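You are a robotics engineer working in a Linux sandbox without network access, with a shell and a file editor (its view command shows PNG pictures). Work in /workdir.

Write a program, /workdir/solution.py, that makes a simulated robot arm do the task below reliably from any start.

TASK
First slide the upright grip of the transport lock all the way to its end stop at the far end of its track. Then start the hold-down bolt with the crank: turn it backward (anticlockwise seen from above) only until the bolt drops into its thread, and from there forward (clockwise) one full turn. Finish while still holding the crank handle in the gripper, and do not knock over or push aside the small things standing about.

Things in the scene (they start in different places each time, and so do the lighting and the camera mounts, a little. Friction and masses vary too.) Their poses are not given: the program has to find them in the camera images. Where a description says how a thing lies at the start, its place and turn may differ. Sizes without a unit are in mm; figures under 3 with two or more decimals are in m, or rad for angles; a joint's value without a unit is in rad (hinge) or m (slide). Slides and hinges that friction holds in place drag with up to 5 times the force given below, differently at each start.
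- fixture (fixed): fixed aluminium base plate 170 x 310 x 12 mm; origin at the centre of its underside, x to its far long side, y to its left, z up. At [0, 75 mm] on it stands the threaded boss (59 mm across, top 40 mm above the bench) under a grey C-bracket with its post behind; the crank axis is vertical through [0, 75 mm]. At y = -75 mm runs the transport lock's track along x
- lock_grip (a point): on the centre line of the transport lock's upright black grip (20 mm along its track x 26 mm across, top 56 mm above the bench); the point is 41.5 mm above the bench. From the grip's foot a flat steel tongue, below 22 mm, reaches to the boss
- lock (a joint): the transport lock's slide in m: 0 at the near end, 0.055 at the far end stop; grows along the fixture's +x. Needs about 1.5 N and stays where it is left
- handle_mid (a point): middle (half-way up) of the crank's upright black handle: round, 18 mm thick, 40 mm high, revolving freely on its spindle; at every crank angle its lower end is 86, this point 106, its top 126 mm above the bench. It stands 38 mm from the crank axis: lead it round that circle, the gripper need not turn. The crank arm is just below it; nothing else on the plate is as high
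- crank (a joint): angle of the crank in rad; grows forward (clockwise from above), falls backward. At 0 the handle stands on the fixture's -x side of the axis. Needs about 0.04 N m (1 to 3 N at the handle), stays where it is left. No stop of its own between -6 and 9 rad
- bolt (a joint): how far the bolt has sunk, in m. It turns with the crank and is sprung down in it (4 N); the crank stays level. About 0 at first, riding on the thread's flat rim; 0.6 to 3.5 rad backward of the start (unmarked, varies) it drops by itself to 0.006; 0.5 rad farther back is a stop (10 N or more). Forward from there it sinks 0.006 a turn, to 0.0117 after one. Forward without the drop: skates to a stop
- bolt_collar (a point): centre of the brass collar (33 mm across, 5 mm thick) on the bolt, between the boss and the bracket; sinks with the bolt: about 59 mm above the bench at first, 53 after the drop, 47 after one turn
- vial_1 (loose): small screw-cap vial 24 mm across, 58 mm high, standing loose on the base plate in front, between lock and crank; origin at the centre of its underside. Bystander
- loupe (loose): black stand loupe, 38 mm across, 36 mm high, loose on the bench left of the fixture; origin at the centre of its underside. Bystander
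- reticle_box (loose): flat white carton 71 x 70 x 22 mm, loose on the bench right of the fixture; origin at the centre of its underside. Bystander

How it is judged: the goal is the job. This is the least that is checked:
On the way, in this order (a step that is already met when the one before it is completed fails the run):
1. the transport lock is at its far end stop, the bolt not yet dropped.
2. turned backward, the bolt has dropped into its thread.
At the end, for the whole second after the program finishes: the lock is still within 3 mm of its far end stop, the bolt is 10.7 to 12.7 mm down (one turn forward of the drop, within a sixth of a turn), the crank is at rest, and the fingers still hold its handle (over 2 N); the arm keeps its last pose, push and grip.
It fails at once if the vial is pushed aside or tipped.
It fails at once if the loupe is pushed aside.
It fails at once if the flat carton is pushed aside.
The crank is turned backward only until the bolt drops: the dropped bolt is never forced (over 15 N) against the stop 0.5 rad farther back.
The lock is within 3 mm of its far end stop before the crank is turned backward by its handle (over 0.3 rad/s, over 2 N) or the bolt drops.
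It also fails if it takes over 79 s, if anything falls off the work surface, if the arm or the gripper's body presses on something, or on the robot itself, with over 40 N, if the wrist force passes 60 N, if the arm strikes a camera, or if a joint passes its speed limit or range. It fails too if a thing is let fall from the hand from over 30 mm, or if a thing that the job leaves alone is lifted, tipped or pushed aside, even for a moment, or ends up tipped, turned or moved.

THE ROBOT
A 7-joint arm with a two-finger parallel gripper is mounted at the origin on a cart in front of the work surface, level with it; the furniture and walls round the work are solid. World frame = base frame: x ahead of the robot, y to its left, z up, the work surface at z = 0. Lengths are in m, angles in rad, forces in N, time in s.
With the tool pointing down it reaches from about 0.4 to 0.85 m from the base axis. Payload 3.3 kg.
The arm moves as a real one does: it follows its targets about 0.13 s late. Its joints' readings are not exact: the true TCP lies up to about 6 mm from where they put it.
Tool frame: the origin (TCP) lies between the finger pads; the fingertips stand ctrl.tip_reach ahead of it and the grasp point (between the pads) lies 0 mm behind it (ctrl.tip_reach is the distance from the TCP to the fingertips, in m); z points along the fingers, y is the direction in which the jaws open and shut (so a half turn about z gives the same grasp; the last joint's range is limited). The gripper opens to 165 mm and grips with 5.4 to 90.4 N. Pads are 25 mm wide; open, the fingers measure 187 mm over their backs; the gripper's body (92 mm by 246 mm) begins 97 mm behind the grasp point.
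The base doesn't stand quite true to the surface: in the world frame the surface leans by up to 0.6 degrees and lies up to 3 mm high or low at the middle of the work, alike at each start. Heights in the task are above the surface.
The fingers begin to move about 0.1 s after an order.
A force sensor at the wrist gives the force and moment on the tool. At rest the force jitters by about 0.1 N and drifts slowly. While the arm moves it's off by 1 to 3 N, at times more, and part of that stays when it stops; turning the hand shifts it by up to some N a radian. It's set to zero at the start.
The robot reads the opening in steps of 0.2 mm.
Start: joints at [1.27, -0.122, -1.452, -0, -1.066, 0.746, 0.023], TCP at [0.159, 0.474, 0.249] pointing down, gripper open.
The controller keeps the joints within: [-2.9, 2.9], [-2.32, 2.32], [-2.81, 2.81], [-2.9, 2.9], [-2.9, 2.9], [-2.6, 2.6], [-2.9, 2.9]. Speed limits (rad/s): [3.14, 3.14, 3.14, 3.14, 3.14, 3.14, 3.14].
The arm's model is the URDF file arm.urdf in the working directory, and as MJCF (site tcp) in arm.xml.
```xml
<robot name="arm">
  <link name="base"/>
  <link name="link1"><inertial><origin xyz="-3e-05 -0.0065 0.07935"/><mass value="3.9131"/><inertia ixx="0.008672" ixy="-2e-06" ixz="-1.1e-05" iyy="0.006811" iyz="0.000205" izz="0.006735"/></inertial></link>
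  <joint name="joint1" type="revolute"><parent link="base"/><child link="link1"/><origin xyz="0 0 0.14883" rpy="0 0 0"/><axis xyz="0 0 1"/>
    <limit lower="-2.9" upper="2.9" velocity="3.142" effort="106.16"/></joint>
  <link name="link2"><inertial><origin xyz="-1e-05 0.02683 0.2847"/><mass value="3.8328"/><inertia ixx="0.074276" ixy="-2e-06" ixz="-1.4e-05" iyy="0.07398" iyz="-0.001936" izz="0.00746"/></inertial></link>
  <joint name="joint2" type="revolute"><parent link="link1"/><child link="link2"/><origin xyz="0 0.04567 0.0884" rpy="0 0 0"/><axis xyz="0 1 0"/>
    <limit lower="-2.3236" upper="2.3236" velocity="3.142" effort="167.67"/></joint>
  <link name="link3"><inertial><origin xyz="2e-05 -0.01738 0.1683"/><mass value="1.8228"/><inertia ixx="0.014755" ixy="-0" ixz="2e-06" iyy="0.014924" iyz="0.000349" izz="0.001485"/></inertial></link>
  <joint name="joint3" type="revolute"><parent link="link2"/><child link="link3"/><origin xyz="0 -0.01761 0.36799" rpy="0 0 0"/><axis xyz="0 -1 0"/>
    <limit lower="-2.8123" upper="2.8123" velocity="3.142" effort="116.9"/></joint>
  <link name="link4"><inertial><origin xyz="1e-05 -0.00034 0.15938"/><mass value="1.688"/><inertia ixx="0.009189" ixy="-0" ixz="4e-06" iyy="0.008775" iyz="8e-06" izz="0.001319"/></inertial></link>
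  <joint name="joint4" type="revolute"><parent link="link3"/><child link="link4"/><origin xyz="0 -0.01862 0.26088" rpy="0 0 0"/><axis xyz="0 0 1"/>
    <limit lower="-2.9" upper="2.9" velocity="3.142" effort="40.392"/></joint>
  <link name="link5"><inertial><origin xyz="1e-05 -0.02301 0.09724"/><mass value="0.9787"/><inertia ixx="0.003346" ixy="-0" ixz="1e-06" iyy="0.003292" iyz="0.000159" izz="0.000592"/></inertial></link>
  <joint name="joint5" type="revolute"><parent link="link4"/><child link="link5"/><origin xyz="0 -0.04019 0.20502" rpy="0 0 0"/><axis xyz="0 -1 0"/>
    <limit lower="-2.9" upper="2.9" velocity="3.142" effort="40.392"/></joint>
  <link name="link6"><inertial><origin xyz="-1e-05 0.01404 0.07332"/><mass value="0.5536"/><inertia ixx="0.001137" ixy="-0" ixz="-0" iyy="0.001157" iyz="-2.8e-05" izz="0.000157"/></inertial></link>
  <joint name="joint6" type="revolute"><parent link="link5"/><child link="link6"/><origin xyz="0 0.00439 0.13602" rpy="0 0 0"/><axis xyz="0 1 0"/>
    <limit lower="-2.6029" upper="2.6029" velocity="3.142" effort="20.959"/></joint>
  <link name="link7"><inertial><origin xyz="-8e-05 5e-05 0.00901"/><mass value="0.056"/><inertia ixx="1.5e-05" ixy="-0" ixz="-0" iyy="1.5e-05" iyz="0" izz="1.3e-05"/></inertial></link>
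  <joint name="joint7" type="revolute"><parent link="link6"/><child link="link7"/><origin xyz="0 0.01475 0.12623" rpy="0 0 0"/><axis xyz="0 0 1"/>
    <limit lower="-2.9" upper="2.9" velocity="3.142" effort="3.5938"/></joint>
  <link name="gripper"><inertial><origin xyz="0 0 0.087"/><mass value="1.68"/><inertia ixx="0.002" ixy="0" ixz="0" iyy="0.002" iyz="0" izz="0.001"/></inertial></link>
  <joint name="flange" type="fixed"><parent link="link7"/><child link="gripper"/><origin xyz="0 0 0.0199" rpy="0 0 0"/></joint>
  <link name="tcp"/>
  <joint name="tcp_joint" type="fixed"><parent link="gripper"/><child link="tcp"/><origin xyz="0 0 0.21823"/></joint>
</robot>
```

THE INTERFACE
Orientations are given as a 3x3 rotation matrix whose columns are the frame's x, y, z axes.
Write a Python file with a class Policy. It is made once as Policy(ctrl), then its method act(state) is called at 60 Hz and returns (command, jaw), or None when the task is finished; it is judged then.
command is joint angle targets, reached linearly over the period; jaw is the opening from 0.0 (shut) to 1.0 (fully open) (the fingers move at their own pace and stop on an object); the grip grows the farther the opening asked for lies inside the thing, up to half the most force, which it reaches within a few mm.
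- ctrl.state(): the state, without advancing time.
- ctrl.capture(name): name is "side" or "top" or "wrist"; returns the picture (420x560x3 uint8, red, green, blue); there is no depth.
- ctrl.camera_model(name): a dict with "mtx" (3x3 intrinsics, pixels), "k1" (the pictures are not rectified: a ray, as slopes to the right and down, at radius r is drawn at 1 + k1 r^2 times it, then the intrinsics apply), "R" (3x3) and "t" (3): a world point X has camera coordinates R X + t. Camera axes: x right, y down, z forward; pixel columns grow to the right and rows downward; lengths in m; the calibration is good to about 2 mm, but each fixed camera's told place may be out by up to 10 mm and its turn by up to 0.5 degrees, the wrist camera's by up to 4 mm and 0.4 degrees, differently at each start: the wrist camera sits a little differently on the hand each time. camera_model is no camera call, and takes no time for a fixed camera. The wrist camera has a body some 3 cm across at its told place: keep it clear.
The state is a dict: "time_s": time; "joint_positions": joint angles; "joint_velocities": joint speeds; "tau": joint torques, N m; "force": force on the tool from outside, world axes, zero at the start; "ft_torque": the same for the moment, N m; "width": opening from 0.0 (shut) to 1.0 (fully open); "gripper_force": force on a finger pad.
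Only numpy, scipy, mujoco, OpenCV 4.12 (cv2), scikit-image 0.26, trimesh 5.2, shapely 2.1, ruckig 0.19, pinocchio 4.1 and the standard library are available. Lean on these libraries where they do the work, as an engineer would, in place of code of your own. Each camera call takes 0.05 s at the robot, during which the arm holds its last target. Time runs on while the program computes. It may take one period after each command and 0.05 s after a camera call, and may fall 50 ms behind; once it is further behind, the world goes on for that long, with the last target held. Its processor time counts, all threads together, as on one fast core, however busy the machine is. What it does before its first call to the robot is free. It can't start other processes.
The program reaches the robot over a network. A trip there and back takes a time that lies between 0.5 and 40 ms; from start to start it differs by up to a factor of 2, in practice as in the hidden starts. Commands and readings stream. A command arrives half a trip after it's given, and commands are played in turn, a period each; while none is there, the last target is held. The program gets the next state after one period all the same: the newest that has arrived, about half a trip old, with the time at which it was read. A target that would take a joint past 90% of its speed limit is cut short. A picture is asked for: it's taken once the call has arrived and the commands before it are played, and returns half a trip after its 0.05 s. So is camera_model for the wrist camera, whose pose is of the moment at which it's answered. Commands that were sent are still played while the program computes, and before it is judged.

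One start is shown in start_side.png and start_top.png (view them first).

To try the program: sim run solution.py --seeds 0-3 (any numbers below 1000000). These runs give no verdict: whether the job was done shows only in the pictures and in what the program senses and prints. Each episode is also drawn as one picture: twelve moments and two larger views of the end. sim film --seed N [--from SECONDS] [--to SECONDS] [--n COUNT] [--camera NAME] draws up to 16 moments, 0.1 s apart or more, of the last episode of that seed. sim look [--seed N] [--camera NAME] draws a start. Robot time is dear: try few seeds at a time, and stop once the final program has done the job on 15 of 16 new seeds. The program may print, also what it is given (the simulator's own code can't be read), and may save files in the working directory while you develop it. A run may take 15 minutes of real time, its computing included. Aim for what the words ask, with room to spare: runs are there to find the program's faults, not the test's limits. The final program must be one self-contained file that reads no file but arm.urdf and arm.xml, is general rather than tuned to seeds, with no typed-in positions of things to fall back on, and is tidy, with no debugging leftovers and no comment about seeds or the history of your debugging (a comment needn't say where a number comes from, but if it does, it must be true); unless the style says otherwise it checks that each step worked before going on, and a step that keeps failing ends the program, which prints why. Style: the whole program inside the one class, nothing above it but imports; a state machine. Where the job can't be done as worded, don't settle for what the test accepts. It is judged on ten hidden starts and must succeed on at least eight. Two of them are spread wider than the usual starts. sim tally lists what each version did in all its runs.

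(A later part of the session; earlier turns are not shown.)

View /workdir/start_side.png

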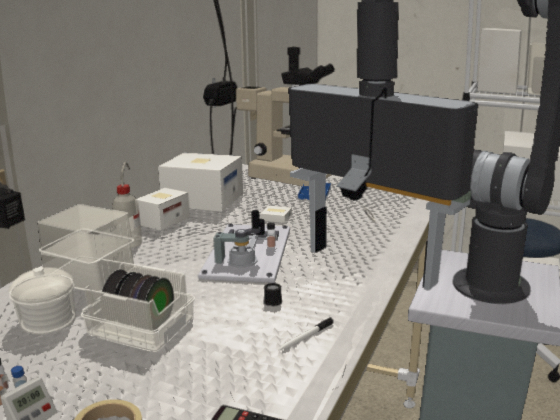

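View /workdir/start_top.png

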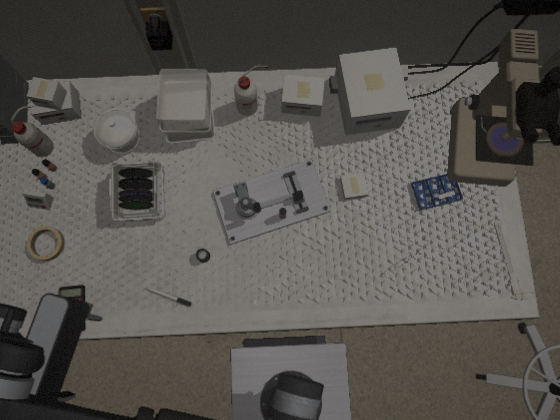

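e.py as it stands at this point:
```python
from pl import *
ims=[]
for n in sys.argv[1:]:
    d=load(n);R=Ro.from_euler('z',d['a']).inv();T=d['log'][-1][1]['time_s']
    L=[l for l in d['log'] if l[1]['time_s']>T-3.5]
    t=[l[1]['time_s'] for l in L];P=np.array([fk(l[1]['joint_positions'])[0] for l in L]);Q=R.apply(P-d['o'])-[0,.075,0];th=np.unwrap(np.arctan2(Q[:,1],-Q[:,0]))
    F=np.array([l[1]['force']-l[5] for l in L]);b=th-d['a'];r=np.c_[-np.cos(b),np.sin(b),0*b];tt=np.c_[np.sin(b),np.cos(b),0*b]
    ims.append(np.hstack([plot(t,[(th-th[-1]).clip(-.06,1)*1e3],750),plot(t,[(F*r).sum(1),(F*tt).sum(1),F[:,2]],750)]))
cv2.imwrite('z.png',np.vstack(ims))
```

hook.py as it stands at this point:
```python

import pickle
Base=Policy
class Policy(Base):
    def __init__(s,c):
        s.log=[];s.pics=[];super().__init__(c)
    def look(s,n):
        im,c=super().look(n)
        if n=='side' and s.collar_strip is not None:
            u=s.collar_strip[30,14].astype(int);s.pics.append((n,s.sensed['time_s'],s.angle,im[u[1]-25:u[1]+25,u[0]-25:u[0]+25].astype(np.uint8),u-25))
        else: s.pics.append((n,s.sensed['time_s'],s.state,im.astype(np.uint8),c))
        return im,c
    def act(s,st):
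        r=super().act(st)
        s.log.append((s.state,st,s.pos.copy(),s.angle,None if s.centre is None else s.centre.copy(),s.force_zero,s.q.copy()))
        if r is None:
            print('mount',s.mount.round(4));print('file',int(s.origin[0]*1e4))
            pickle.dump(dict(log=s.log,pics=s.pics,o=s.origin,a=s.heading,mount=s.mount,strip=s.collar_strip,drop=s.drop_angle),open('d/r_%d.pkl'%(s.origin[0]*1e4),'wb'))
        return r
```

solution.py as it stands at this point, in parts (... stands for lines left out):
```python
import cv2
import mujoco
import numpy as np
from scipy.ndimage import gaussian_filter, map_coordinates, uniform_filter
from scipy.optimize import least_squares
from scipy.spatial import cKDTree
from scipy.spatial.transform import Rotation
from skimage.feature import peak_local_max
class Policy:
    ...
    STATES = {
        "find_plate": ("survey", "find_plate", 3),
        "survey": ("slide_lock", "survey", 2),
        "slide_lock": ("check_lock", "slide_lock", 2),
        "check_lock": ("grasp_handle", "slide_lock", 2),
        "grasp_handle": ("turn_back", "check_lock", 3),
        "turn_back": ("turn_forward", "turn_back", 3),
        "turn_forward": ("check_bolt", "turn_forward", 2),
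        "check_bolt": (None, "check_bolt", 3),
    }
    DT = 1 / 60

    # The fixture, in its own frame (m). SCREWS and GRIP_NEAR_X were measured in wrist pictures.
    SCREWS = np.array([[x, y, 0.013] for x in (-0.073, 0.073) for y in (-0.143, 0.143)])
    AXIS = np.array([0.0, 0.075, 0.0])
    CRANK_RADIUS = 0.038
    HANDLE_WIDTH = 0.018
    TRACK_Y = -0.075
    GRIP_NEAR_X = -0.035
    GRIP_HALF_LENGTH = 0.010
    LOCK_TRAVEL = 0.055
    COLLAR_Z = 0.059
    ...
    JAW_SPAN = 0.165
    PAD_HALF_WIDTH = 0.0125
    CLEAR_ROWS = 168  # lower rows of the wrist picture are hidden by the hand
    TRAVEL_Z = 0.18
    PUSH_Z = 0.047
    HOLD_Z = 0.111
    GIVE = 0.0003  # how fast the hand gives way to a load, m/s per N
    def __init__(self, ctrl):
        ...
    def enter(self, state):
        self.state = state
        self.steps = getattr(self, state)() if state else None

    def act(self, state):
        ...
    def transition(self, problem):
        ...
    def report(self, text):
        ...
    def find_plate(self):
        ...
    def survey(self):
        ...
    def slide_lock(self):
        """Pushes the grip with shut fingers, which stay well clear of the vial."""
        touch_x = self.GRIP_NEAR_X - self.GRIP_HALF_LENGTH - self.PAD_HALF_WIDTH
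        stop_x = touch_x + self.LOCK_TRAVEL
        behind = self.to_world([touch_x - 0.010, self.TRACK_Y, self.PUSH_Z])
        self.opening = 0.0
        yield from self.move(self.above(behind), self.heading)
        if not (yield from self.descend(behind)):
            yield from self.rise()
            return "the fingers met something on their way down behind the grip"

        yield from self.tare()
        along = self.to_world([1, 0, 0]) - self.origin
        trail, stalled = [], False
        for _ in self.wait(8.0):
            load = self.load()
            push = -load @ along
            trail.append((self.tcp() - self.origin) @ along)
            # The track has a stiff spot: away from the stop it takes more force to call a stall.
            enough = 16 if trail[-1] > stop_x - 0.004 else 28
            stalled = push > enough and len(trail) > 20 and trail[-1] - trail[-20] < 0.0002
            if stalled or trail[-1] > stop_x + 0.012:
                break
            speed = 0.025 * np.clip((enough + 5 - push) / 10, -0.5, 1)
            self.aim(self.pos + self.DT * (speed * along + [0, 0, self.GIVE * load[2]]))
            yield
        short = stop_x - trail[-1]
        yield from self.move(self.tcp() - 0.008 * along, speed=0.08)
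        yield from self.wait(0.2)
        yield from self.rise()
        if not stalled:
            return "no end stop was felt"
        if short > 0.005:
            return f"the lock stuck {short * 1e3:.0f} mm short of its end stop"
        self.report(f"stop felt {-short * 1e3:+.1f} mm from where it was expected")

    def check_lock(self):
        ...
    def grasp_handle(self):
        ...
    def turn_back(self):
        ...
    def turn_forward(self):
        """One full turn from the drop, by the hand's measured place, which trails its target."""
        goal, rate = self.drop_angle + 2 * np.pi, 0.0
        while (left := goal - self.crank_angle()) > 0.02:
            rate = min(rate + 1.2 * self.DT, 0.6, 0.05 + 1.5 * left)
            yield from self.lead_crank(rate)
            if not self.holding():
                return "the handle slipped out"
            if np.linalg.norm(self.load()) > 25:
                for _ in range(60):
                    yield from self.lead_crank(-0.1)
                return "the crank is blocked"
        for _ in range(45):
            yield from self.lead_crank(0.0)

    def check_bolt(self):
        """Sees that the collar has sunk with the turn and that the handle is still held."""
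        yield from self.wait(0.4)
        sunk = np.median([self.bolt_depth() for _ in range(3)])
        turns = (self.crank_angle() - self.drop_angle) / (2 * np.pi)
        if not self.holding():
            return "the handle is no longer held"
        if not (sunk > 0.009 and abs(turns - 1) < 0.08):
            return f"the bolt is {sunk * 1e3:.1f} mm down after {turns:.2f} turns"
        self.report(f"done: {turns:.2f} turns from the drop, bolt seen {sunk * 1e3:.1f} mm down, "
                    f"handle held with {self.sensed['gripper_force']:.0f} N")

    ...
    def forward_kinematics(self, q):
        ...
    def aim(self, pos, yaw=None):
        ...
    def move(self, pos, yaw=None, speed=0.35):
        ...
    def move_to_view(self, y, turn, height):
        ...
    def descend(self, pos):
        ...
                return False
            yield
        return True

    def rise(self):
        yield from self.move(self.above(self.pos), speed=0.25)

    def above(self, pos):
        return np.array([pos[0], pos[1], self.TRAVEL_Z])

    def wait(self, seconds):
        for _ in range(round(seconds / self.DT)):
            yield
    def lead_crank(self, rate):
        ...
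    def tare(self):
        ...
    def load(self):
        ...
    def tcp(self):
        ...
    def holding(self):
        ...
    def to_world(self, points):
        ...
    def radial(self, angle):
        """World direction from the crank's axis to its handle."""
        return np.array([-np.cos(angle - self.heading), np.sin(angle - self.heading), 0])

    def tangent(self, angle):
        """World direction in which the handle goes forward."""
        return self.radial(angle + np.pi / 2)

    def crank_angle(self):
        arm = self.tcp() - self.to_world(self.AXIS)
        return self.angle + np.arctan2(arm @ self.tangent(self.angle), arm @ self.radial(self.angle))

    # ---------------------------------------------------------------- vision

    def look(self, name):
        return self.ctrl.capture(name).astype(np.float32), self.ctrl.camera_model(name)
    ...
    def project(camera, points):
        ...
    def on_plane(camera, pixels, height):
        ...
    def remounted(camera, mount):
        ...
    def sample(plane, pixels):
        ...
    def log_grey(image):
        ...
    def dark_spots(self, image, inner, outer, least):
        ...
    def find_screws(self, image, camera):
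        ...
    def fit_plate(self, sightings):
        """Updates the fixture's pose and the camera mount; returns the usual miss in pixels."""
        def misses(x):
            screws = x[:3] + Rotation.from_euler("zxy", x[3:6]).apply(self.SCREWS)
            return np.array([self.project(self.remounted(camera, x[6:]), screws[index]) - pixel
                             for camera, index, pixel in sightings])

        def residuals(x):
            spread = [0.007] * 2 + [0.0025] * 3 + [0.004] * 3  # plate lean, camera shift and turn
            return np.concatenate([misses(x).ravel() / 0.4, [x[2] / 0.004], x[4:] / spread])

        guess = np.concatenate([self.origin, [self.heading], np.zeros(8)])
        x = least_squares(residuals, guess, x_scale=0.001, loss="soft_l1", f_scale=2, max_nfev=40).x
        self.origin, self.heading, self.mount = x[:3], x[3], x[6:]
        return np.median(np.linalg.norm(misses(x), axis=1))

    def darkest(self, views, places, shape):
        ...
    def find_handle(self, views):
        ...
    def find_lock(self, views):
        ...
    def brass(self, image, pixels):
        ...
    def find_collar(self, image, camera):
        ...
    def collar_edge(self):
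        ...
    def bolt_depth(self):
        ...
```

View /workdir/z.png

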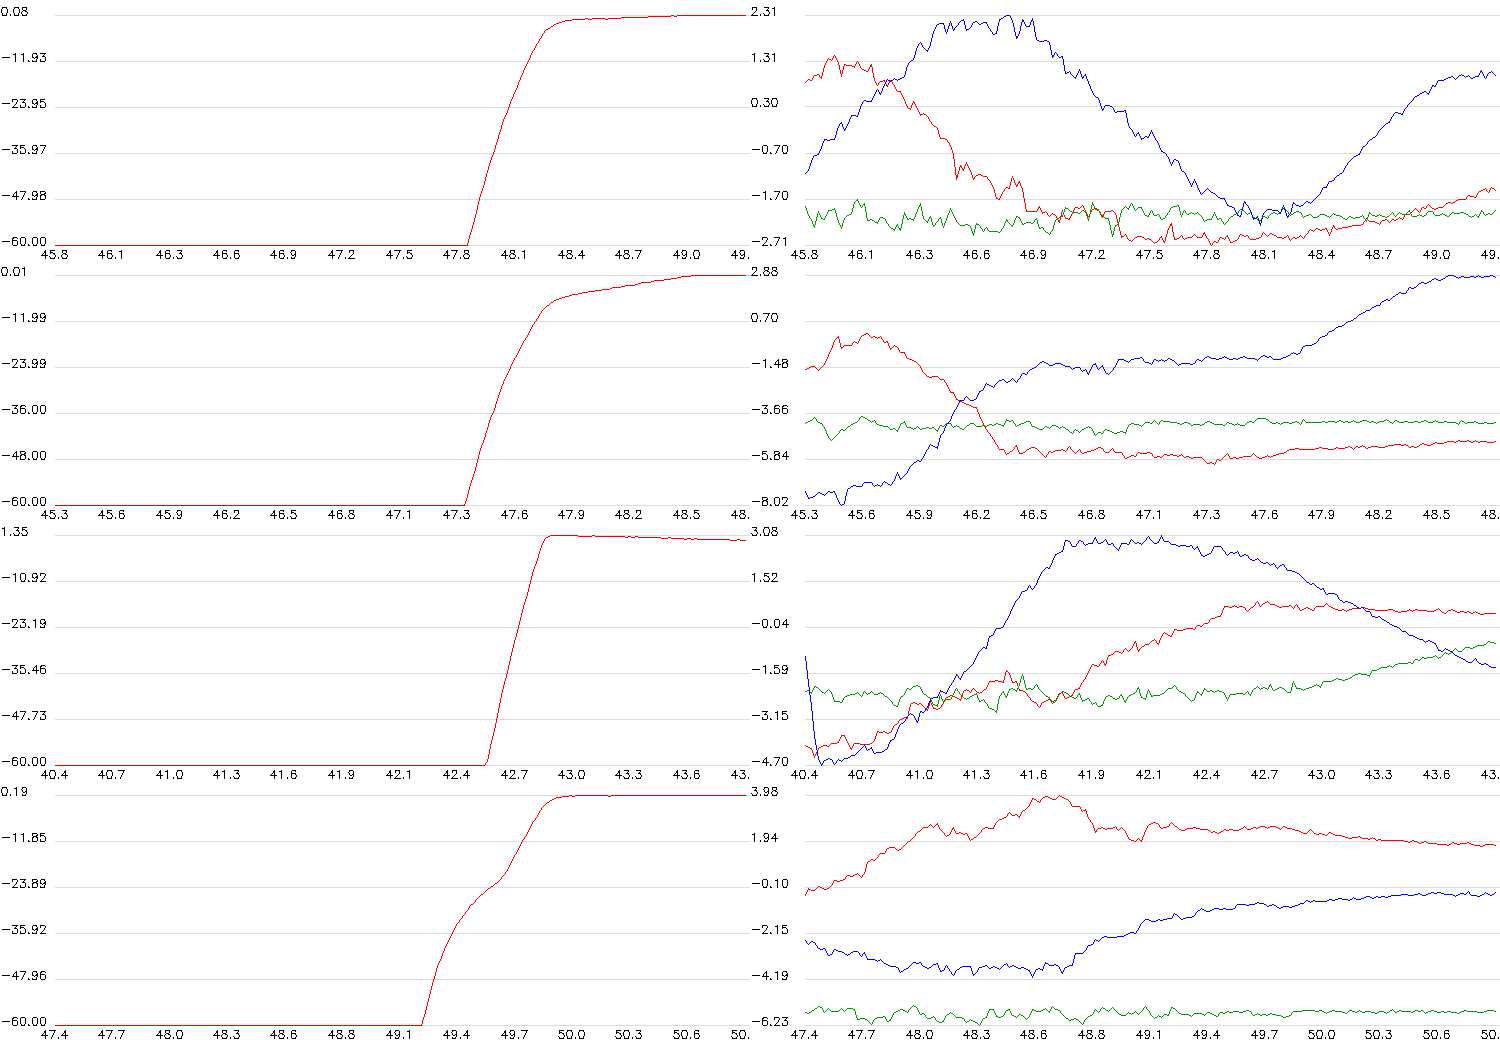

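```bash
cd /workdir; python - <<'E'
s=open('solution.py').read()
def rep(a,b):
    global s
    assert s.count(a)==1,a
    s=s.replace(a,b)
rep('''            if np.linalg.norm(self.load()) > 25:
''','''            load = self.load()
            if -load @ self.tangent(self.angle) > 20 or np.linalg.norm(load) > 45:
''')
rep('''        """Sees that the collar has sunk with the turn and that the handle is still held."""
        yield from self.wait(0.4)
''','''        """Sees that the collar has sunk with the turn and that the crank is held, at rest."""
        before = self.crank_angle()
        yield from self.wait(0.5)
        if abs(self.crank_angle() - before) > 0.015:
            return "the crank is still moving"
''')
rep('"check_bolt": (None, "check_bolt", 3)','"check_bolt": (None, "check_bolt", 4)')
rep('''        self.steps = getattr(self, state)() if state else None''','''        self.steps = getattr(self, state)() if state else None''')
rep('''        return self.angle + np.arctan2(arm @ self.tangent(self.angle), arm @ self.radial(self.angle))''','''        ahead = np.arctan2(arm @ self.tangent(self.angle), arm @ self.radial(self.angle))
        return self.angle + ahead''')
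rep('''    def crank_angle(self):
''','''    def crank_angle(self):
        """The crank's angle by the hand's measured place."""
''')
rep('''"""One full turn from the drop, by the hand's measured place, which trails its target."""''','''"""Turns forward until the crank is one full turn past the drop."""''')
rep('''        x = least_squares(residuals, guess, x_scale=0.001, loss="soft_l1", f_scale=2, max_nfev=40).x
''','''        x = least_squares(residuals, guess, x_scale=0.001, loss="soft_l1", f_scale=2).x
''')
open('solution.py','w').write(s)
E
sed -n 1,260p solution.py; awk 'length>100' solution.py; sim run solution.py --seeds 200-207
```

```text
import cv2
import mujoco
import numpy as np
from scipy.ndimage import gaussian_filter, map_coordinates, uniform_filter
from scipy.optimize import least_squares
from scipy.spatial import cKDTree
from scipy.spatial.transform import Rotation
from skimage.feature import peak_local_max


class Policy:
    """Slides the transport lock to its far stop, then starts the hold-down bolt.

    A state machine. Each state is a generator that yields once per control
    period and returns None if its step worked, or else the reason why not.
    """

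    # state: (next state, state to go to after a failure, tries allowed)
    STATES = {
        "find_plate": ("survey", "find_plate", 3),
        "survey": ("slide_lock", "survey", 2),
        "slide_lock": ("check_lock", "slide_lock", 2),
        "check_lock": ("grasp_handle", "slide_lock", 2),
        "grasp_handle": ("turn_back", "check_lock", 3),
        "turn_back": ("turn_forward", "turn_back", 3),
        "turn_forward": ("check_bolt", "turn_forward", 2),
        "check_bolt": (None, "check_bolt", 4),
    }
    DT = 1 / 60

    # The fixture, in its own frame (m). SCREWS and GRIP_NEAR_X were measured in wrist pictures.
    SCREWS = np.array([[x, y, 0.013] for x in (-0.073, 0.073) for y in (-0.143, 0.143)])
    AXIS = np.array([0.0, 0.075, 0.0])
    CRANK_RADIUS = 0.038
    HANDLE_WIDTH = 0.018
    TRACK_Y = -0.075
    GRIP_NEAR_X = -0.035
    GRIP_HALF_LENGTH = 0.010
    LOCK_TRAVEL = 0.055
    COLLAR_Z = 0.059

    # The hand.
    JAW_SPAN = 0.165
    PAD_HALF_WIDTH = 0.0125
    CLEAR_ROWS = 168  # lower rows of the wrist picture are hidden by the hand
    TRAVEL_Z = 0.18
    PUSH_Z = 0.047
    HOLD_Z = 0.111
    GIVE = 0.0003  # how fast the hand gives way to a load, m/s per N

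    def __init__(self, ctrl):
        self.ctrl = ctrl
        self.model = mujoco.MjModel.from_xml_path("arm.xml")
        self.data = mujoco.MjData(self.model)
        self.sensed = ctrl.state()

        self.q = np.array(self.sensed["joint_positions"])
        self.q_rest = self.q.copy()
        self.pos, rot = self.forward_kinematics(self.q)
        self.yaw = np.arctan2(-rot[1, 0], -rot[0, 0])  # heading of the hand's camera side
        self.opening = self.JAW_SPAN
        self.force_zero = np.zeros(3)

        self.origin = self.heading = None  # pose of the fixture
        self.mount = np.zeros(6)  # shift and turn of the wrist camera from its told pose
        self.views = []  # (picture, camera) from the wrist since the crank was last touched
        self.angle = None  # crank angle that the hand is led to
        self.centre = None  # centre of the circle that the hand follows
        self.start_angle = self.drop_angle = None
        self.collar_strip = self.collar_start = None

        self.failures = dict.fromkeys(self.STATES, 0)
        self.enter("find_plate")

    # ---------------------------------------------------------------- state machine

    def enter(self, state):
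        self.state = state
        self.steps = getattr(self, state)() if state else None

    def act(self, state):
        self.sensed = state
        while self.state:
            try:
                next(self.steps)
                return self.q.copy(), self.opening / self.JAW_SPAN
            except StopIteration as end:
                self.transition(end.value)
        return None

    def transition(self, problem):
        following, fallback, tries = self.STATES[self.state]
        if problem is None:
            self.enter(following)
            return
        self.failures[self.state] += 1
        give_up = self.failures[self.state] >= tries
        self.report(f"{problem}; {'giving up' if give_up else 'trying again'}")
        self.enter(None if give_up else fallback)

    def report(self, text):
        print(f"{self.sensed['time_s']:5.1f} s {self.state}: {text}")

    # ---------------------------------------------------------------- states

    def find_plate(self):
        """Coarse pose of the fixture from its four corner screws in the top picture."""
        yield from self.wait(0.05)
        image, camera = self.look("top")
        pixels, strength = self.dark_spots(image, 1.1, 3.0, 0.12)
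        points = self.on_plane(camera, pixels, self.SCREWS[0, 2])
        ahead = (points[:, 0] > 0.2) & (np.linalg.norm(points, axis=1) < 1.05)
        points, strength = points[ahead][:300], strength[ahead][:300]
        width, length, _ = np.ptp(self.SCREWS, axis=0)
        gaps = np.linalg.norm(points[:, None] - points, axis=2)
        tree, best = cKDTree(points), 0.0
        for right, left in np.argwhere(abs(gaps - length) < 0.010):
            along = (points[left] - points[right]) / gaps[right, left]
            away = np.array([along[1], -along[0]])
            if away @ (points[left] + points[right]) < 0:
                continue
            misses, far = tree.query(points[[right, left]] + width * away)
            corners = [right, left, *far]
            if misses.max() < 0.009 and strength[corners].min() > best:
                best = strength[corners].min()
                self.origin = np.append(points[corners].mean(axis=0), 0.0)
                self.heading = np.arctan2(away[1], away[0])
        if not best:
            return "the plate's four screws are not in the top picture"

    def survey(self):
        """Fits the fixture's pose and the wrist camera's mount to three close views.

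        The hand is turned between the views, which tells the two apart.
        """
        self.opening, self.views, sightings = 0.0, [], []
        for y, turn, height in ((0.07, 1.3, 0.25), (0.07, -1.3, 0.25), (0.02, 0.0, 0.28)):
            yield from self.move_to_view(y, turn, height)
            image, camera = self.look("wrist")
            self.views.append((image, camera))
            sightings += [(camera, *found) for found in self.find_screws(image, camera)]
        if len(sightings) < 6:
            return f"only {len(sightings)} sightings of the plate's screws"
        miss = self.fit_plate(sightings)
        if miss > 1.5:
            return f"the screws miss the fitted pose by {miss:.1f} pixels"
        self.report(f"fixture at ({self.origin[0]:.3f}, {self.origin[1]:.3f}) m, "
                    f"turned {self.heading:.2f} rad, fit {miss:.2f} pixels")

    def slide_lock(self):
        """Pushes the grip with shut fingers, which stay well clear of the vial."""
        touch_x = self.GRIP_NEAR_X - self.GRIP_HALF_LENGTH - self.PAD_HALF_WIDTH
        stop_x = touch_x + self.LOCK_TRAVEL
        behind = self.to_world([touch_x - 0.010, self.TRACK_Y, self.PUSH_Z])
        self.opening = 0.0
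        yield from self.move(self.above(behind), self.heading)
        if not (yield from self.descend(behind)):
            yield from self.rise()
            return "the fingers met something on their way down behind the grip"

        yield from self.tare()
        along = self.to_world([1, 0, 0]) - self.origin
        trail, stalled = [], False
        for _ in self.wait(8.0):
            load = self.load()
            push = -load @ along
            trail.append((self.tcp() - self.origin) @ along)
            # The track has a stiff spot: away from the stop it takes more force to call a stall.
            enough = 16 if trail[-1] > stop_x - 0.004 else 28
            stalled = push > enough and len(trail) > 20 and trail[-1] - trail[-20] < 0.0002
            if stalled or trail[-1] > stop_x + 0.012:
                break
            speed = 0.025 * np.clip((enough + 5 - push) / 10, -0.5, 1)
            self.aim(self.pos + self.DT * (speed * along + [0, 0, self.GIVE * load[2]]))
            yield
        short = stop_x - trail[-1]
        yield from self.move(self.tcp() - 0.008 * along, speed=0.08)
        yield from self.wait(0.2)
        yield from self.rise()
        if not stalled:
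            return "no end stop was felt"
        if short > 0.005:
            return f"the lock stuck {short * 1e3:.0f} mm short of its end stop"
        self.report(f"stop felt {-short * 1e3:+.1f} mm from where it was expected")

    def check_lock(self):
        """Sees that the grip is at the far end, and where the crank's handle stands."""
        self.opening = 0.060
        yield from self.move_to_view(0.0, 0.0, 0.22)
        self.views.append(self.look("wrist"))
        self.angle = self.start_angle = self.find_handle(self.views)
        lock = self.find_lock(self.views[-1:])
        if lock < self.LOCK_TRAVEL - 0.005:
            return f"the lock is seen at only {lock * 1e3:.0f} mm"
        self.report(f"lock at {lock * 1e3:.1f} mm, crank at {self.angle:.2f} rad")

    def grasp_handle(self):
        """Closes slowly on the handle while the hand gives way to it."""
        self.views = []
        self.centre = self.to_world(self.AXIS + [0, 0, self.HOLD_Z])
        handle = self.centre + self.CRANK_RADIUS * self.radial(self.angle)
        yield from self.move(self.above(handle), self.heading)
        if not (yield from self.descend(handle)):
            yield from self.rise()
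            return "the fingers met something on their way down to the handle"
        self.opening = self.HANDLE_WIDTH + 0.014
        yield from self.wait(0.4)
        yield from self.tare()
        for opening in np.linspace(self.opening, self.HANDLE_WIDTH - 0.006, 70):
            self.opening = opening
            yield from self.lead_crank(0.0)
        for _ in range(45):
            yield from self.lead_crank(0.0)
        if not self.holding():
            self.opening = 0.060
            yield from self.wait(0.7)
            yield from self.rise()
            return "the handle is not between the pads"

    def turn_back(self):
        """Turns backward in short steps, watching the brass collar for the drop."""
        if self.collar_start is None:
            if not self.find_collar(*self.look("side")):
                return "the brass collar is not in the side picture"
            self.collar_start = np.median([self.collar_edge() for _ in range(3)])
        still_up = self.crank_angle()
        while self.angle > self.start_angle - 4.1:
            blocked = False
            for _ in range(11):
                blocked = blocked or self.load() @ self.tangent(self.angle) > 11
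                yield from self.lead_crank(0.4 if blocked else -0.4)
            sunk = self.bolt_depth()
            yield from self.lead_crank(0.0)
            seen_at = self.crank_angle()
            if sunk > 0.0035 and self.bolt_depth() > 0.0035:
                self.drop_angle = (still_up + seen_at) / 2
                self.report(f"bolt dropped {sunk * 1e3:.1f} mm at {self.drop_angle:.2f} rad")
                return None
            if blocked:
                return "the crank is blocked and the bolt has not dropped"
            if not self.holding():
                return "the handle slipped out"
            still_up = seen_at
        return "the bolt did not drop"

    def turn_forward(self):
        """Turns forward until the crank is one full turn past the drop."""
        goal, rate = self.drop_angle + 2 * np.pi, 0.0
        while (left := goal - self.crank_angle()) > 0.02:
            rate = min(rate + 1.2 * self.DT, 0.6, 0.05 + 1.5 * left)
            yield from self.lead_crank(rate)
            if not self.holding():
                return "the handle slipped out"
            load = self.load()
            if -load @ self.tangent(self.angle) > 20 or np.linalg.norm(load) > 45:
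                for _ in range(60):
                    yield from self.lead_crank(-0.1)
                return "the crank is blocked"
        for _ in range(45):
            yield from self.lead_crank(0.0)
seed 200: ran (47.69 s, 0.05 s of it while the program computed)
  peaks (forces smoothed over 0.04 s; joint_speed as a share of its limit): {'wrist_N': 20.88, 'joint_speed': 0.56}
  printed:
     10.3 s survey: fixture at (0.649, 0.068) m, turned 0.03 rad, fit 0.47 pixels
     19.9 s slide_lock: stop felt -1.3 mm from where it was expected
     21.2 s check_lock: lock at 55.0 mm, crank at -0.60 rad
     33.2 s turn_back: bolt dropped 5.7 mm at -2.15 rad
     46.1 s check_bolt: done: 1.00 turns from the drop, bolt seen 11.9 mm down, handle held with 45 N
seed 201: ran (53.39 s)
  peaks (forces smoothed over 0.04 s; joint_speed as a share of its limit): {'wrist_N': 22.3, 'joint_speed': 0.58}
  printed:
     10.3 s survey: fixture at (0.525, -0.048) m, turned -0.11 rad, fit 0.47 pixels
     20.2 s slide_lock: stop felt -0.7 mm from where it was expected
     21.5 s check_lock: lock at 55.0 mm, crank at 0.50 rad
     38.9 s turn_back: bolt dropped 5.6 mm at -2.29 rad
     51.8 s check_bolt: done: 1.00 turns from the drop, bolt seen 11.5 mm down, handle held with 45 N
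seed 202: ran (50.78 s, 0.06 s of it while the program computed)
  peaks (forces smoothed over 0.04 s; joint_speed as a share of its limit): {'wrist_N': 22.18, 'joint_speed': 0.55}
  printed:
     10.7 s survey: fixture at (0.597, -0.066) m, turned -0.25 rad, fit 0.41 pixels
     20.3 s slide_lock: stop felt -0.6 mm from where it was expected
     21.6 s check_lock: lock at 54.5 mm, crank at -0.42 rad
     36.5 s turn_back: bolt dropped 5.9 mm at -2.63 rad
     49.2 s check_bolt: done: 1.01 turns from the drop, bolt seen 12.2 mm down, handle held with 45 N
seed 203: ran (51.24 s, 0.05 s of it while the program computed)
  peaks (forces smoothed over 0.04 s; joint_speed as a share of its limit): {'wrist_N': 20.73, 'joint_speed': 0.54}
  printed:
     10.4 s survey: fixture at (0.630, -0.015) m, turned -0.24 rad, fit 0.49 pixels
     19.8 s slide_lock: stop felt -0.9 mm from where it was expected
     21.1 s check_lock: lock at 55.0 mm, crank at 0.24 rad
     36.6 s turn_back: bolt dropped 6.1 mm at -2.20 rad
     49.7 s check_bolt: done: 1.00 turns from the drop, bolt seen 11.7 mm down, handle held with 45 N
seed 204: ran (50.96 s)
  peaks (forces smoothed over 0.04 s; joint_speed as a share of its limit): {'wrist_N': 21.04, 'joint_speed': 0.54}
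  printed:
     10.2 s survey: fixture at (0.601, 0.040) m, turned -0.13 rad, fit 0.42 pixels
     19.5 s slide_lock: stop felt -1.0 mm from where it was expected
     20.8 s check_lock: lock at 55.0 mm, crank at 0.62 rad
     37.0 s turn_back: bolt dropped 5.8 mm at -2.01 rad
     49.4 s check_bolt: done: 1.02 turns from the drop, bolt seen 11.8 mm down, handle held with 45 N
seed 205: ran (47.78 s, 0.05 s of it while the program computed)
  peaks (forces smoothed over 0.04 s; joint_speed as a share of its limit): {'wrist_N': 21.26, 'joint_speed': 0.55}
  printed:
     10.7 s survey: fixture at (0.639, -0.041) m, turned -0.15 rad, fit 0.46 pixels
     20.1 s slide_lock: stop felt -0.2 mm from where it was expected
     21.4 s check_lock: lock at 55.5 mm, crank at -0.22 rad
     33.6 s turn_back: bolt dropped 6.1 mm at -1.81 rad
     46.2 s check_bolt: done: 1.02 turns from the drop, bolt seen 12.5 mm down, handle held with 45 N
seed 206: ran (52.94 s)
  peaks (forces smoothed over 0.04 s; joint_speed as a share of its limit): {'wrist_N': 20.83, 'joint_speed': 0.56}
  printed:
     10.4 s survey: fixture at (0.642, 0.032) m, turned 0.02 rad, fit 0.44 pixels
     20.0 s slide_lock: stop felt -1.4 mm from where it was expected
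     21.3 s check_lock: lock at 55.0 mm, crank at 0.12 rad
     38.2 s turn_back: bolt dropped 5.7 mm at -2.68 rad
     50.9 s check_bolt: the crank is still moving; trying again
     51.4 s check_bolt: done: 1.01 turns from the drop, bolt seen 12.0 mm down, handle held with 45 N
seed 207: ran (49.23 s)
  peaks (forces smoothed over 0.04 s; joint_speed as a share of its limit): {'wrist_N': 21.55, 'joint_speed': 0.61}
  printed:
     10.4 s survey: fixture at (0.526, -0.057) m, turned 0.06 rad, fit 0.46 pixels
     19.7 s slide_lock: stop felt -0.8 mm from where it was expected
     21.0 s check_lock: lock at 54.5 mm, crank at 0.18 rad
     35.4 s turn_back: bolt dropped 5.5 mm at -2.02 rad
     47.7 s check_bolt: done: 1.01 turns from the drop, bolt seen 11.3 mm down, handle held with 45 N
seed 200 drawn, picture: /workdir/pics/film_21_200.png
seed 201 drawn, picture: /workdir/pics/film_21_201.png
seed 202 drawn, picture: /workdir/pics/film_21_202.png
seed 203 drawn, picture: /workdir/pics/film_21_203.png
seed 204 drawn, picture: /workdir/pics/film_21_204.png
seed 205 drawn, picture: /workdir/pics/film_21_205.png
seed 206 drawn, picture: /workdir/pics/film_21_206.png
seed 207 drawn, picture: /workdir/pics/film_21_207.png
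8 run
```

```bash
cd /workdir; python - <<'E'
s=open('solution.py').read()
def rep(a,b):
    global s
    assert s.count(a)==1,a
    s=s.replace(a,b)
rep('''                return "the crank is blocked"
        for _ in range(45):
            yield from self.lead_crank(0.0)
''','''                return "the crank is blocked"
        yield from self.wait(0.3)
        yield from self.relax()
''')
rep('''    def above(self, pos):''','''    def relax(self):
        """Brings the targets back to where the arm is, so that it stops pulling."""
        for q in np.linspace(self.q, self.sensed["joint_positions"], 20):
            self.q = q
            yield
        yield from self.wait(0.5)

    def above(self, pos):''')
open('solution.py','w').write(s)
h=open('hook.py').read()
h=h.replace("        r=super().act(st)\n","        r=super().act(st)\n        if r is None:\n            s.extra=getattr(s,'extra',0)+1\n            if s.extra<150: r=(s.q.copy(),s.opening/s.JAW_SPAN)\n")
open('hook.py','w').write(h)
E
cat solution.py hook.py > dev.py; sim run dev.py --seeds 204-206 | tee o.txt; sed -i 's/T-3.5/T-5/' e.py; python e.py $(grep file o.txt | awk '{print $2}')
```

View /workdir/z.png

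```text
seed 204: ran (53.88 s, 0.06 s of it while the program computed)
  peaks (forces smoothed over 0.04 s; joint_speed as a share of its limit): {'wrist_N': 21.04, 'joint_speed': 0.54}
  printed:
     10.2 s survey: fixture at (0.601, 0.040) m, turned -0.13 rad, fit 0.42 pixels
     19.5 s slide_lock: stop felt -1.0 mm from where it was expected
     20.8 s check_lock: lock at 55.0 mm, crank at 0.62 rad
     37.0 s turn_back: bolt dropped 5.8 mm at -2.01 rad
     49.8 s check_bolt: done: 1.01 turns from the drop, bolt seen 11.9 mm down, handle held with 45 N
    mount [ 0.0002  0.0006  0.0003  0.001  -0.0042  0.0027]
    file 6013
seed 205: ran (50.67 s, 0.05 s of it while the program computed)
  peaks (forces smoothed over 0.04 s; joint_speed as a share of its limit): {'wrist_N': 21.26, 'joint_speed': 0.55}
  printed:
     10.7 s survey: fixture at (0.639, -0.041) m, turned -0.15 rad, fit 0.46 pixels
     20.1 s slide_lock: stop felt -0.2 mm from where it was expected
     21.4 s check_lock: lock at 55.5 mm, crank at -0.22 rad
     33.6 s turn_back: bolt dropped 6.1 mm at -1.81 rad
     46.6 s check_bolt: done: 1.01 turns from the drop, bolt seen 12.4 mm down, handle held with 45 N
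    mount [-0.     -0.0016 -0.0009  0.0052 -0.0022  0.0039]
    file 6387
seed 206: ran (55.33 s)
  peaks (forces smoothed over 0.04 s; joint_speed as a share of its limit): {'wrist_N': 20.83, 'joint_speed': 0.56}
  printed:
     10.4 s survey: fixture at (0.642, 0.032) m, turned 0.02 rad, fit 0.44 pixels
     20.0 s slide_lock: stop felt -1.4 mm from where it was expected
     21.3 s check_lock: lock at 55.0 mm, crank at 0.12 rad
     38.2 s turn_back: bolt dropped 5.7 mm at -2.68 rad
     51.2 s check_bolt: done: 1.00 turns from the drop, bolt seen 11.8 mm down, handle held with 45 N
    mount [ 0.0002 -0.0008 -0.      0.0039 -0.0019  0.0034]
    file 6418
seed 204 drawn, picture: /workdir/pics/film_24_204.png
seed 205 drawn, picture: /workdir/pics/film_24_205.png
seed 206 drawn, picture: /workdir/pics/film_24_206.png
3 run
```

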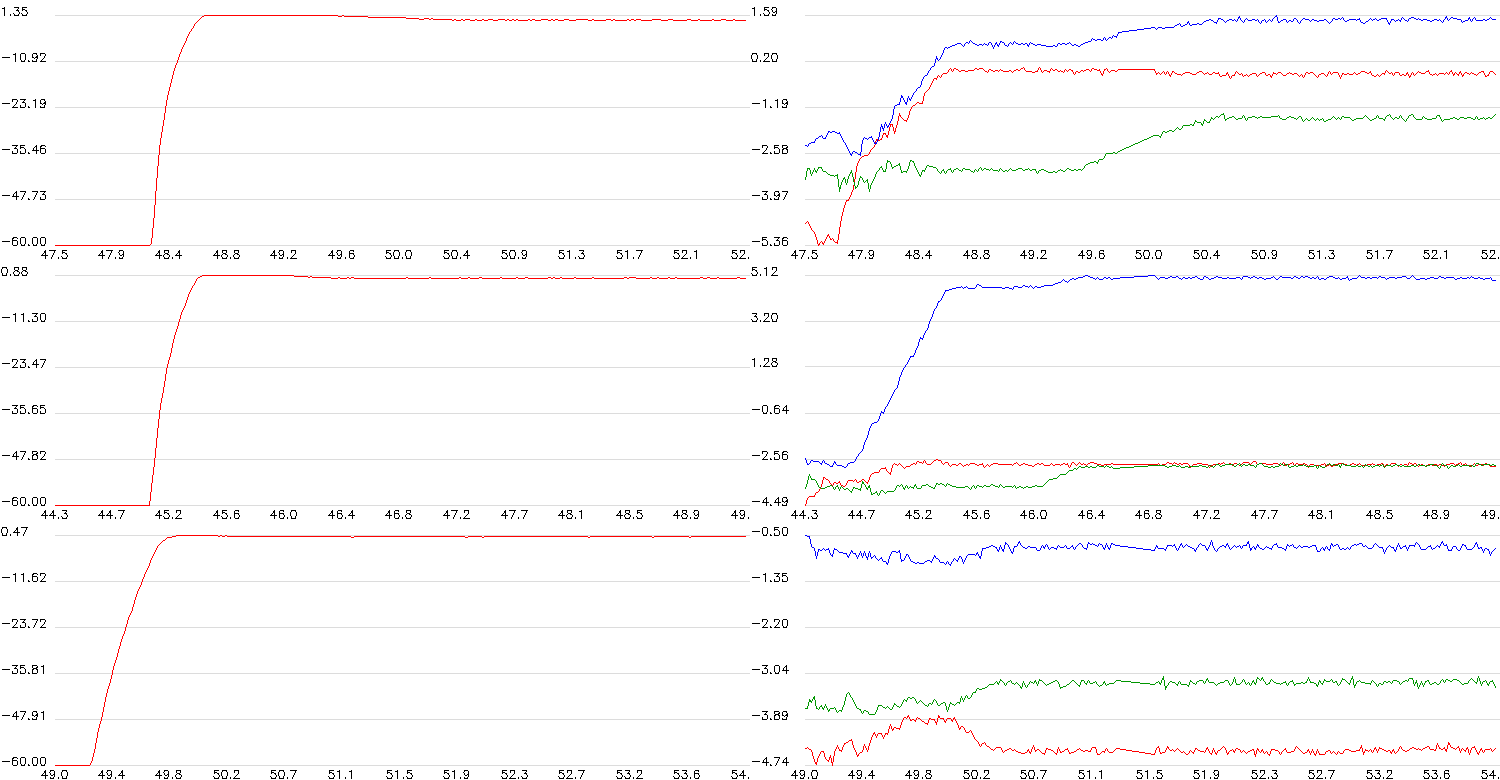

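```bash
cd /workdir; sim run solution.py --seeds 300-307 | grep -v drawn | cut -c1-150; sim run solution.py --seeds 308-315 | tee o.txt| grep -v drawn | cut -c1-150; grep drawn o.txt | head -1; sim tally
```

```text
seed 300: ran (50.9 s, 0.05 s of it while the program computed)
  peaks (forces smoothed over 0.04 s; joint_speed as a share of its limit): {'wrist_N': 21.35, 'joint_speed': 0.62}
  printed:
     10.5 s survey: fixture at (0.524, -0.073) m, turned 0.12 rad, fit 0.49 pixels
     19.9 s slide_lock: stop felt -1.1 mm from where it was expected
     21.1 s check_lock: lock at 54.0 mm, crank at -0.04 rad
     36.5 s turn_back: bolt dropped 5.8 mm at -2.48 rad
     49.3 s check_bolt: done: 1.03 turns from the drop, bolt seen 12.1 mm down, handle held with 45 N
seed 301: ran (45.6 s)
  peaks (forces smoothed over 0.04 s; joint_speed as a share of its limit): {'wrist_N': 19.95, 'joint_speed': 0.64}
  printed:
     10.6 s survey: fixture at (0.546, -0.047) m, turned 0.54 rad, fit 0.37 pixels
     20.0 s slide_lock: stop felt +0.3 mm from where it was expected
     21.3 s check_lock: lock at 53.0 mm, crank at -0.68 rad
     31.2 s turn_back: bolt dropped 5.6 mm at -1.73 rad
     44.0 s check_bolt: done: 1.00 turns from the drop, bolt seen 12.0 mm down, handle held with 45 N
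seed 302: ran (54.11 s)
  peaks (forces smoothed over 0.04 s; joint_speed as a share of its limit): {'wrist_N': 21.76, 'joint_speed': 0.6}
  printed:
     10.8 s survey: fixture at (0.546, -0.096) m, turned -0.02 rad, fit 0.50 pixels
     20.1 s slide_lock: stop felt -0.4 mm from where it was expected
     21.4 s check_lock: lock at 55.0 mm, crank at 0.44 rad
     39.3 s turn_back: bolt dropped 5.7 mm at -2.53 rad
     52.5 s check_bolt: done: 1.02 turns from the drop, bolt seen 11.8 mm down, handle held with 45 N
seed 303: ran (52.12 s)
  peaks (forces smoothed over 0.04 s; joint_speed as a share of its limit): {'wrist_N': 21.87, 'joint_speed': 0.56}
  printed:
     10.4 s survey: fixture at (0.555, -0.021) m, turned -0.15 rad, fit 0.41 pixels
     19.7 s slide_lock: stop felt -0.4 mm from where it was expected
     21.0 s check_lock: lock at 52.0 mm, crank at -0.46 rad
     36.7 s turn_back: bolt dropped 5.9 mm at -2.67 rad
     50.5 s check_bolt: done: 1.00 turns from the drop, bolt seen 11.8 mm down, handle held with 45 N
seed 304: ran (47.72 s)
  peaks (forces smoothed over 0.04 s; joint_speed as a share of its limit): {'wrist_N': 21.05, 'joint_speed': 0.57}
  printed:
     10.4 s survey: fixture at (0.644, 0.036) m, turned 0.11 rad, fit 0.50 pixels
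     20.2 s slide_lock: stop felt -0.3 mm from where it was expected
     21.4 s check_lock: lock at 55.0 mm, crank at -0.26 rad
     33.1 s turn_back: bolt dropped 5.7 mm at -1.70 rad
     46.1 s check_bolt: done: 1.00 turns from the drop, bolt seen 11.8 mm down, handle held with 45 N
seed 305: ran (48.78 s)
  peaks (forces smoothed over 0.04 s; joint_speed as a share of its limit): {'wrist_N': 22.93, 'joint_speed': 0.57}
  printed:
      9.8 s survey: fixture at (0.472, 0.024) m, turned -0.06 rad, fit 0.41 pixels
     19.8 s slide_lock: stop felt -1.3 mm from where it was expected
     21.0 s check_lock: lock at 55.5 mm, crank at -0.56 rad
     33.9 s turn_back: bolt dropped 5.5 mm at -2.31 rad
     47.2 s check_bolt: done: 1.02 turns from the drop, bolt seen 11.8 mm down, handle held with 45 N
seed 306: ran (47.79 s, 0.07 s of it while the program computed)
  peaks (forces smoothed over 0.04 s; joint_speed as a share of its limit): {'wrist_N': 21.32, 'joint_speed': 0.57}
  printed:
     10.8 s survey: fixture at (0.643, -0.040) m, turned 0.04 rad, fit 0.46 pixels
     20.6 s slide_lock: stop felt -0.5 mm from where it was expected
     21.8 s check_lock: lock at 54.5 mm, crank at -0.66 rad
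     32.6 s turn_back: bolt dropped 5.4 mm at -1.74 rad
     46.2 s check_bolt: done: 1.00 turns from the drop, bolt seen 11.5 mm down, handle held with 45 N
seed 307: ran (50.73 s)
  peaks (forces smoothed over 0.04 s; joint_speed as a share of its limit): {'wrist_N': 21.24, 'joint_speed': 0.56}
  printed:
     10.4 s survey: fixture at (0.619, 0.002) m, turned 0.01 rad, fit 0.44 pixels
     19.9 s slide_lock: stop felt -1.7 mm from where it was expected
     21.1 s check_lock: lock at 54.5 mm, crank at -0.38 rad
     36.0 s turn_back: bolt dropped 5.7 mm at -2.62 rad
     49.1 s check_bolt: done: 1.00 turns from the drop, bolt seen 11.9 mm down, handle held with 45 N
8 run
seed 308: ran (52.3 s, 0.05 s of it while the program computed)
  peaks (forces smoothed over 0.04 s; joint_speed as a share of its limit): {'wrist_N': 21.59, 'joint_speed': 0.62}
  printed:
      9.9 s survey: fixture at (0.495, 0.057) m, turned 0.29 rad, fit 0.48 pixels
     19.7 s slide_lock: stop felt -1.7 mm from where it was expected
     20.9 s check_lock: lock at 54.5 mm, crank at 0.32 rad
     37.9 s turn_back: bolt dropped 6.3 mm at -2.60 rad
     50.7 s check_bolt: done: 1.02 turns from the drop, bolt seen 12.3 mm down, handle held with 45 N
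seed 309: ran (54.56 s, 0.1 s of it while the program computed)
  peaks (forces smoothed over 0.04 s; joint_speed as a share of its limit): {'wrist_N': 20.94, 'joint_speed': 0.56}
  printed:
     10.8 s survey: fixture at (0.630, -0.034) m, turned -0.10 rad, fit 0.45 pixels
     20.1 s slide_lock: stop felt +0.1 mm from where it was expected
     21.4 s check_lock: lock at 56.0 mm, crank at 0.66 rad
     39.4 s turn_back: bolt dropped 5.8 mm at -2.09 rad
     53.0 s check_bolt: done: 1.00 turns from the drop, bolt seen 11.7 mm down, handle held with 45 N
seed 310: ran (50.72 s, 0.06 s of it while the program computed)
  peaks (forces smoothed over 0.04 s; joint_speed as a share of its limit): {'wrist_N': 23.3, 'joint_speed': 0.58}
  printed:
     10.0 s survey: fixture at (0.469, 0.020) m, turned -0.04 rad, fit 0.51 pixels
     19.3 s slide_lock: stop felt -1.3 mm from where it was expected
     20.6 s check_lock: lock at 55.0 mm, crank at -0.14 rad
     35.8 s turn_back: bolt dropped 6.2 mm at -2.49 rad
     49.1 s check_bolt: done: 1.00 turns from the drop, bolt seen 12.0 mm down, handle held with 45 N
seed 311: ran (46.87 s, 0.1 s of it while the program computed)
  peaks (forces smoothed over 0.04 s; joint_speed as a share of its limit): {'wrist_N': 21.77, 'joint_speed': 0.62}
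  printed:
     10.1 s survey: fixture at (0.503, 0.051) m, turned 0.35 rad, fit 0.60 pixels
     19.9 s slide_lock: stop felt -0.8 mm from where it was expected
     21.1 s check_lock: lock at 55.0 mm, crank at -0.42 rad
     32.5 s turn_back: bolt dropped 5.7 mm at -1.83 rad
     45.3 s check_bolt: done: 1.00 turns from the drop, bolt seen 11.9 mm down, handle held with 45 N
seed 312: ran (53.69 s, 0.06 s of it while the program computed)
  peaks (forces smoothed over 0.04 s; joint_speed as a share of its limit): {'wrist_N': 21.45, 'joint_speed': 0.58}
  printed:
     10.8 s survey: fixture at (0.568, -0.128) m, turned -0.23 rad, fit 0.47 pixels
     20.2 s slide_lock: stop felt -1.0 mm from where it was expected
     21.5 s check_lock: lock at 55.0 mm, crank at 0.58 rad
     39.1 s turn_back: bolt dropped 5.8 mm at -2.40 rad
     52.1 s check_bolt: done: 1.00 turns from the drop, bolt seen 11.7 mm down, handle held with 45 N
seed 313: ran (48.67 s)
  peaks (forces smoothed over 0.04 s; joint_speed as a share of its limit): {'wrist_N': 25.91, 'joint_speed': 0.58}
  printed:
     10.3 s survey: fixture at (0.506, -0.071) m, turned -0.13 rad, fit 0.57 pixels
     20.1 s slide_lock: stop felt -1.8 mm from where it was expected
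     21.4 s check_lock: lock at 54.5 mm, crank at -0.70 rad
     34.0 s turn_back: bolt dropped 5.8 mm at -2.47 rad
     47.1 s check_bolt: done: 1.00 turns from the drop, bolt seen 11.7 mm down, handle held with 45 N
seed 314: ran (50.99 s)
  peaks (forces smoothed over 0.04 s; joint_speed as a share of its limit): {'wrist_N': 22.02, 'joint_speed': 0.58}
  printed:
     10.1 s survey: fixture at (0.492, -0.007) m, turned -0.07 rad, fit 0.50 pixels
     19.6 s slide_lock: stop felt -0.9 mm from where it was expected
     20.9 s check_lock: lock at 54.5 mm, crank at 0.50 rad
     36.6 s turn_back: bolt dropped 5.0 mm at -1.98 rad
     49.4 s check_bolt: done: 1.00 turns from the drop, bolt seen 11.8 mm down, handle held with 45 N
seed 315: ran (51.06 s)
  peaks (forces smoothed over 0.04 s; joint_speed as a share of its limit): {'wrist_N': 23.02, 'joint_speed': 0.62}
  printed:
     10.3 s survey: fixture at (0.599, 0.074) m, turned 0.64 rad, fit 0.49 pixels
     20.2 s slide_lock: stop felt +0.1 mm from where it was expected
     21.5 s check_lock: lock at 55.0 mm, crank at -0.20 rad
     36.6 s turn_back: bolt dropped 5.8 mm at -2.58 rad
     49.5 s check_bolt: done: 1.00 turns from the drop, bolt seen 11.8 mm down, handle held with 45 N
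8 run
seed 308 drawn, picture: /workdir/pics/film_40_308.png
version 1, p0.py: 2 runs, on seeds 0-1; peak wrist force 0 N, highest fall 0 mm, largest shift of a thing to be left alone 0 mm
version 2, core.py: 3 runs, on seeds 0-2; peak wrist force 2 N, highest fall 0 mm, largest shift of a thing to be left alone 0 mm
version 3, dev.py: 2 runs, on seeds 0-1; peak wrist force 19 N, highest fall 0 mm, largest shift of a thing to be left alone 0 mm
version 4, dev.py: 2 runs, on seeds 1-2; peak wrist force 22 N, highest fall 0 mm, largest shift of a thing to be left alone 0 mm
version 5, dev.py: 4 runs, on seeds 111,123,127,138; peak wrist force 22 N, highest fall 0 mm, largest shift of a thing to be left alone 0 mm
version 6, solution.py: 8 runs, on seeds 200-207; peak wrist force 22 N, highest fall 0 mm, largest shift of a thing to be left alone 0 mm
version 7, dev.py: 3 runs, on seeds 204-206; peak wrist force 21 N, highest fall 0 mm, largest shift of a thing to be left alone 0 mm
version 8, solution.py as it stands: 16 runs, on seeds 300-315; peak wrist force 26 N, highest fall 0 mm, largest shift of a thing to be left alone 0 mm
```

```bash
cd /workdir; sim film --seed 303 --from 21.0 --to 21.1 --n 1 --camera wrist; sim film --seed 304 --from 21.4 --to 21.5 --n 1 --camera wrist; python - <<'E'
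import cv2,glob,os,numpy as np
f=sorted(glob.glob('pics/part_*'),key=os.path.getmtime)[-2:];I=[cv2.imread(x) for x in f];print(f,I[0].shape)
h,w=I[0].shape[:2]
cv2.imwrite('z.png',np.vstack([cv2.resize(i[:h//2],(1600,int(1600*h/2/w)),interpolation=cv2.INTER_CUBIC) for i in I]))
E
```

View /workdir/z.png

```text
picture: /workdir/pics/part_1_303.png
picture: /workdir/pics/part_2_304.png
['pics/part_1_303.png', 'pics/part_2_304.png'] (450, 1200, 3)
```

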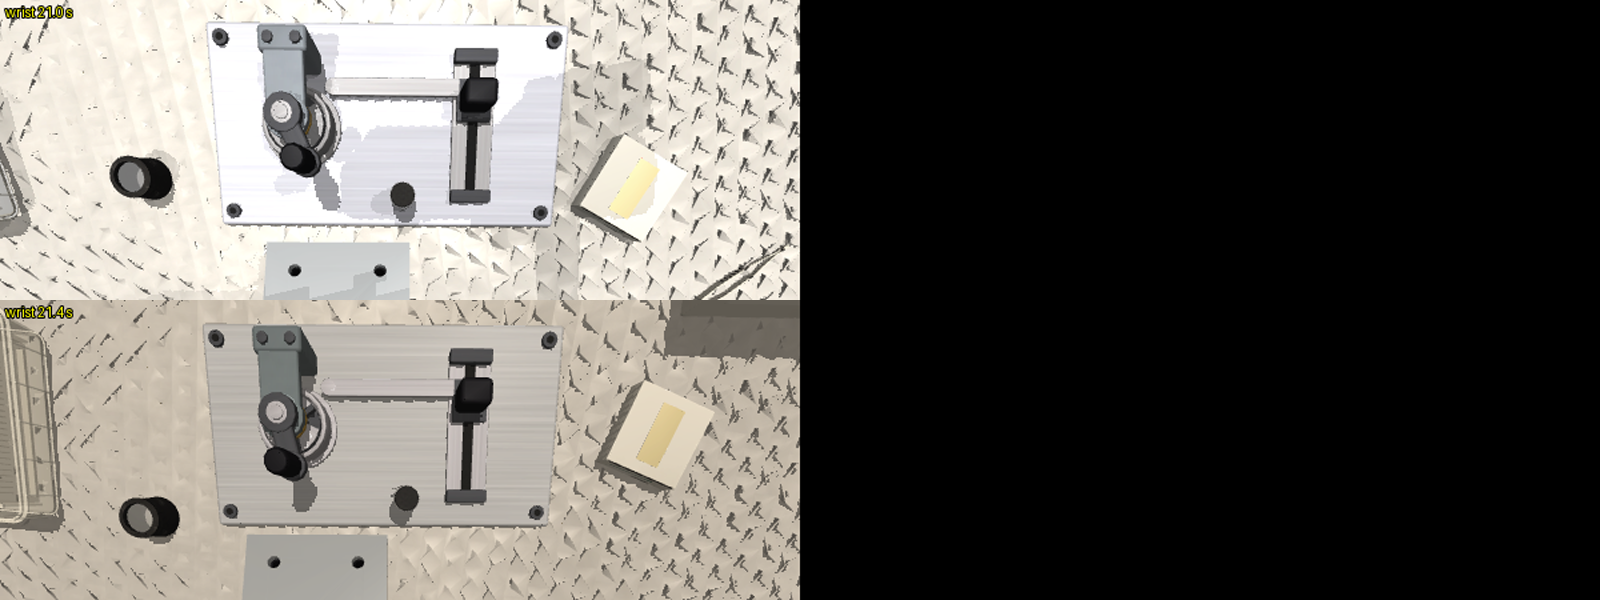

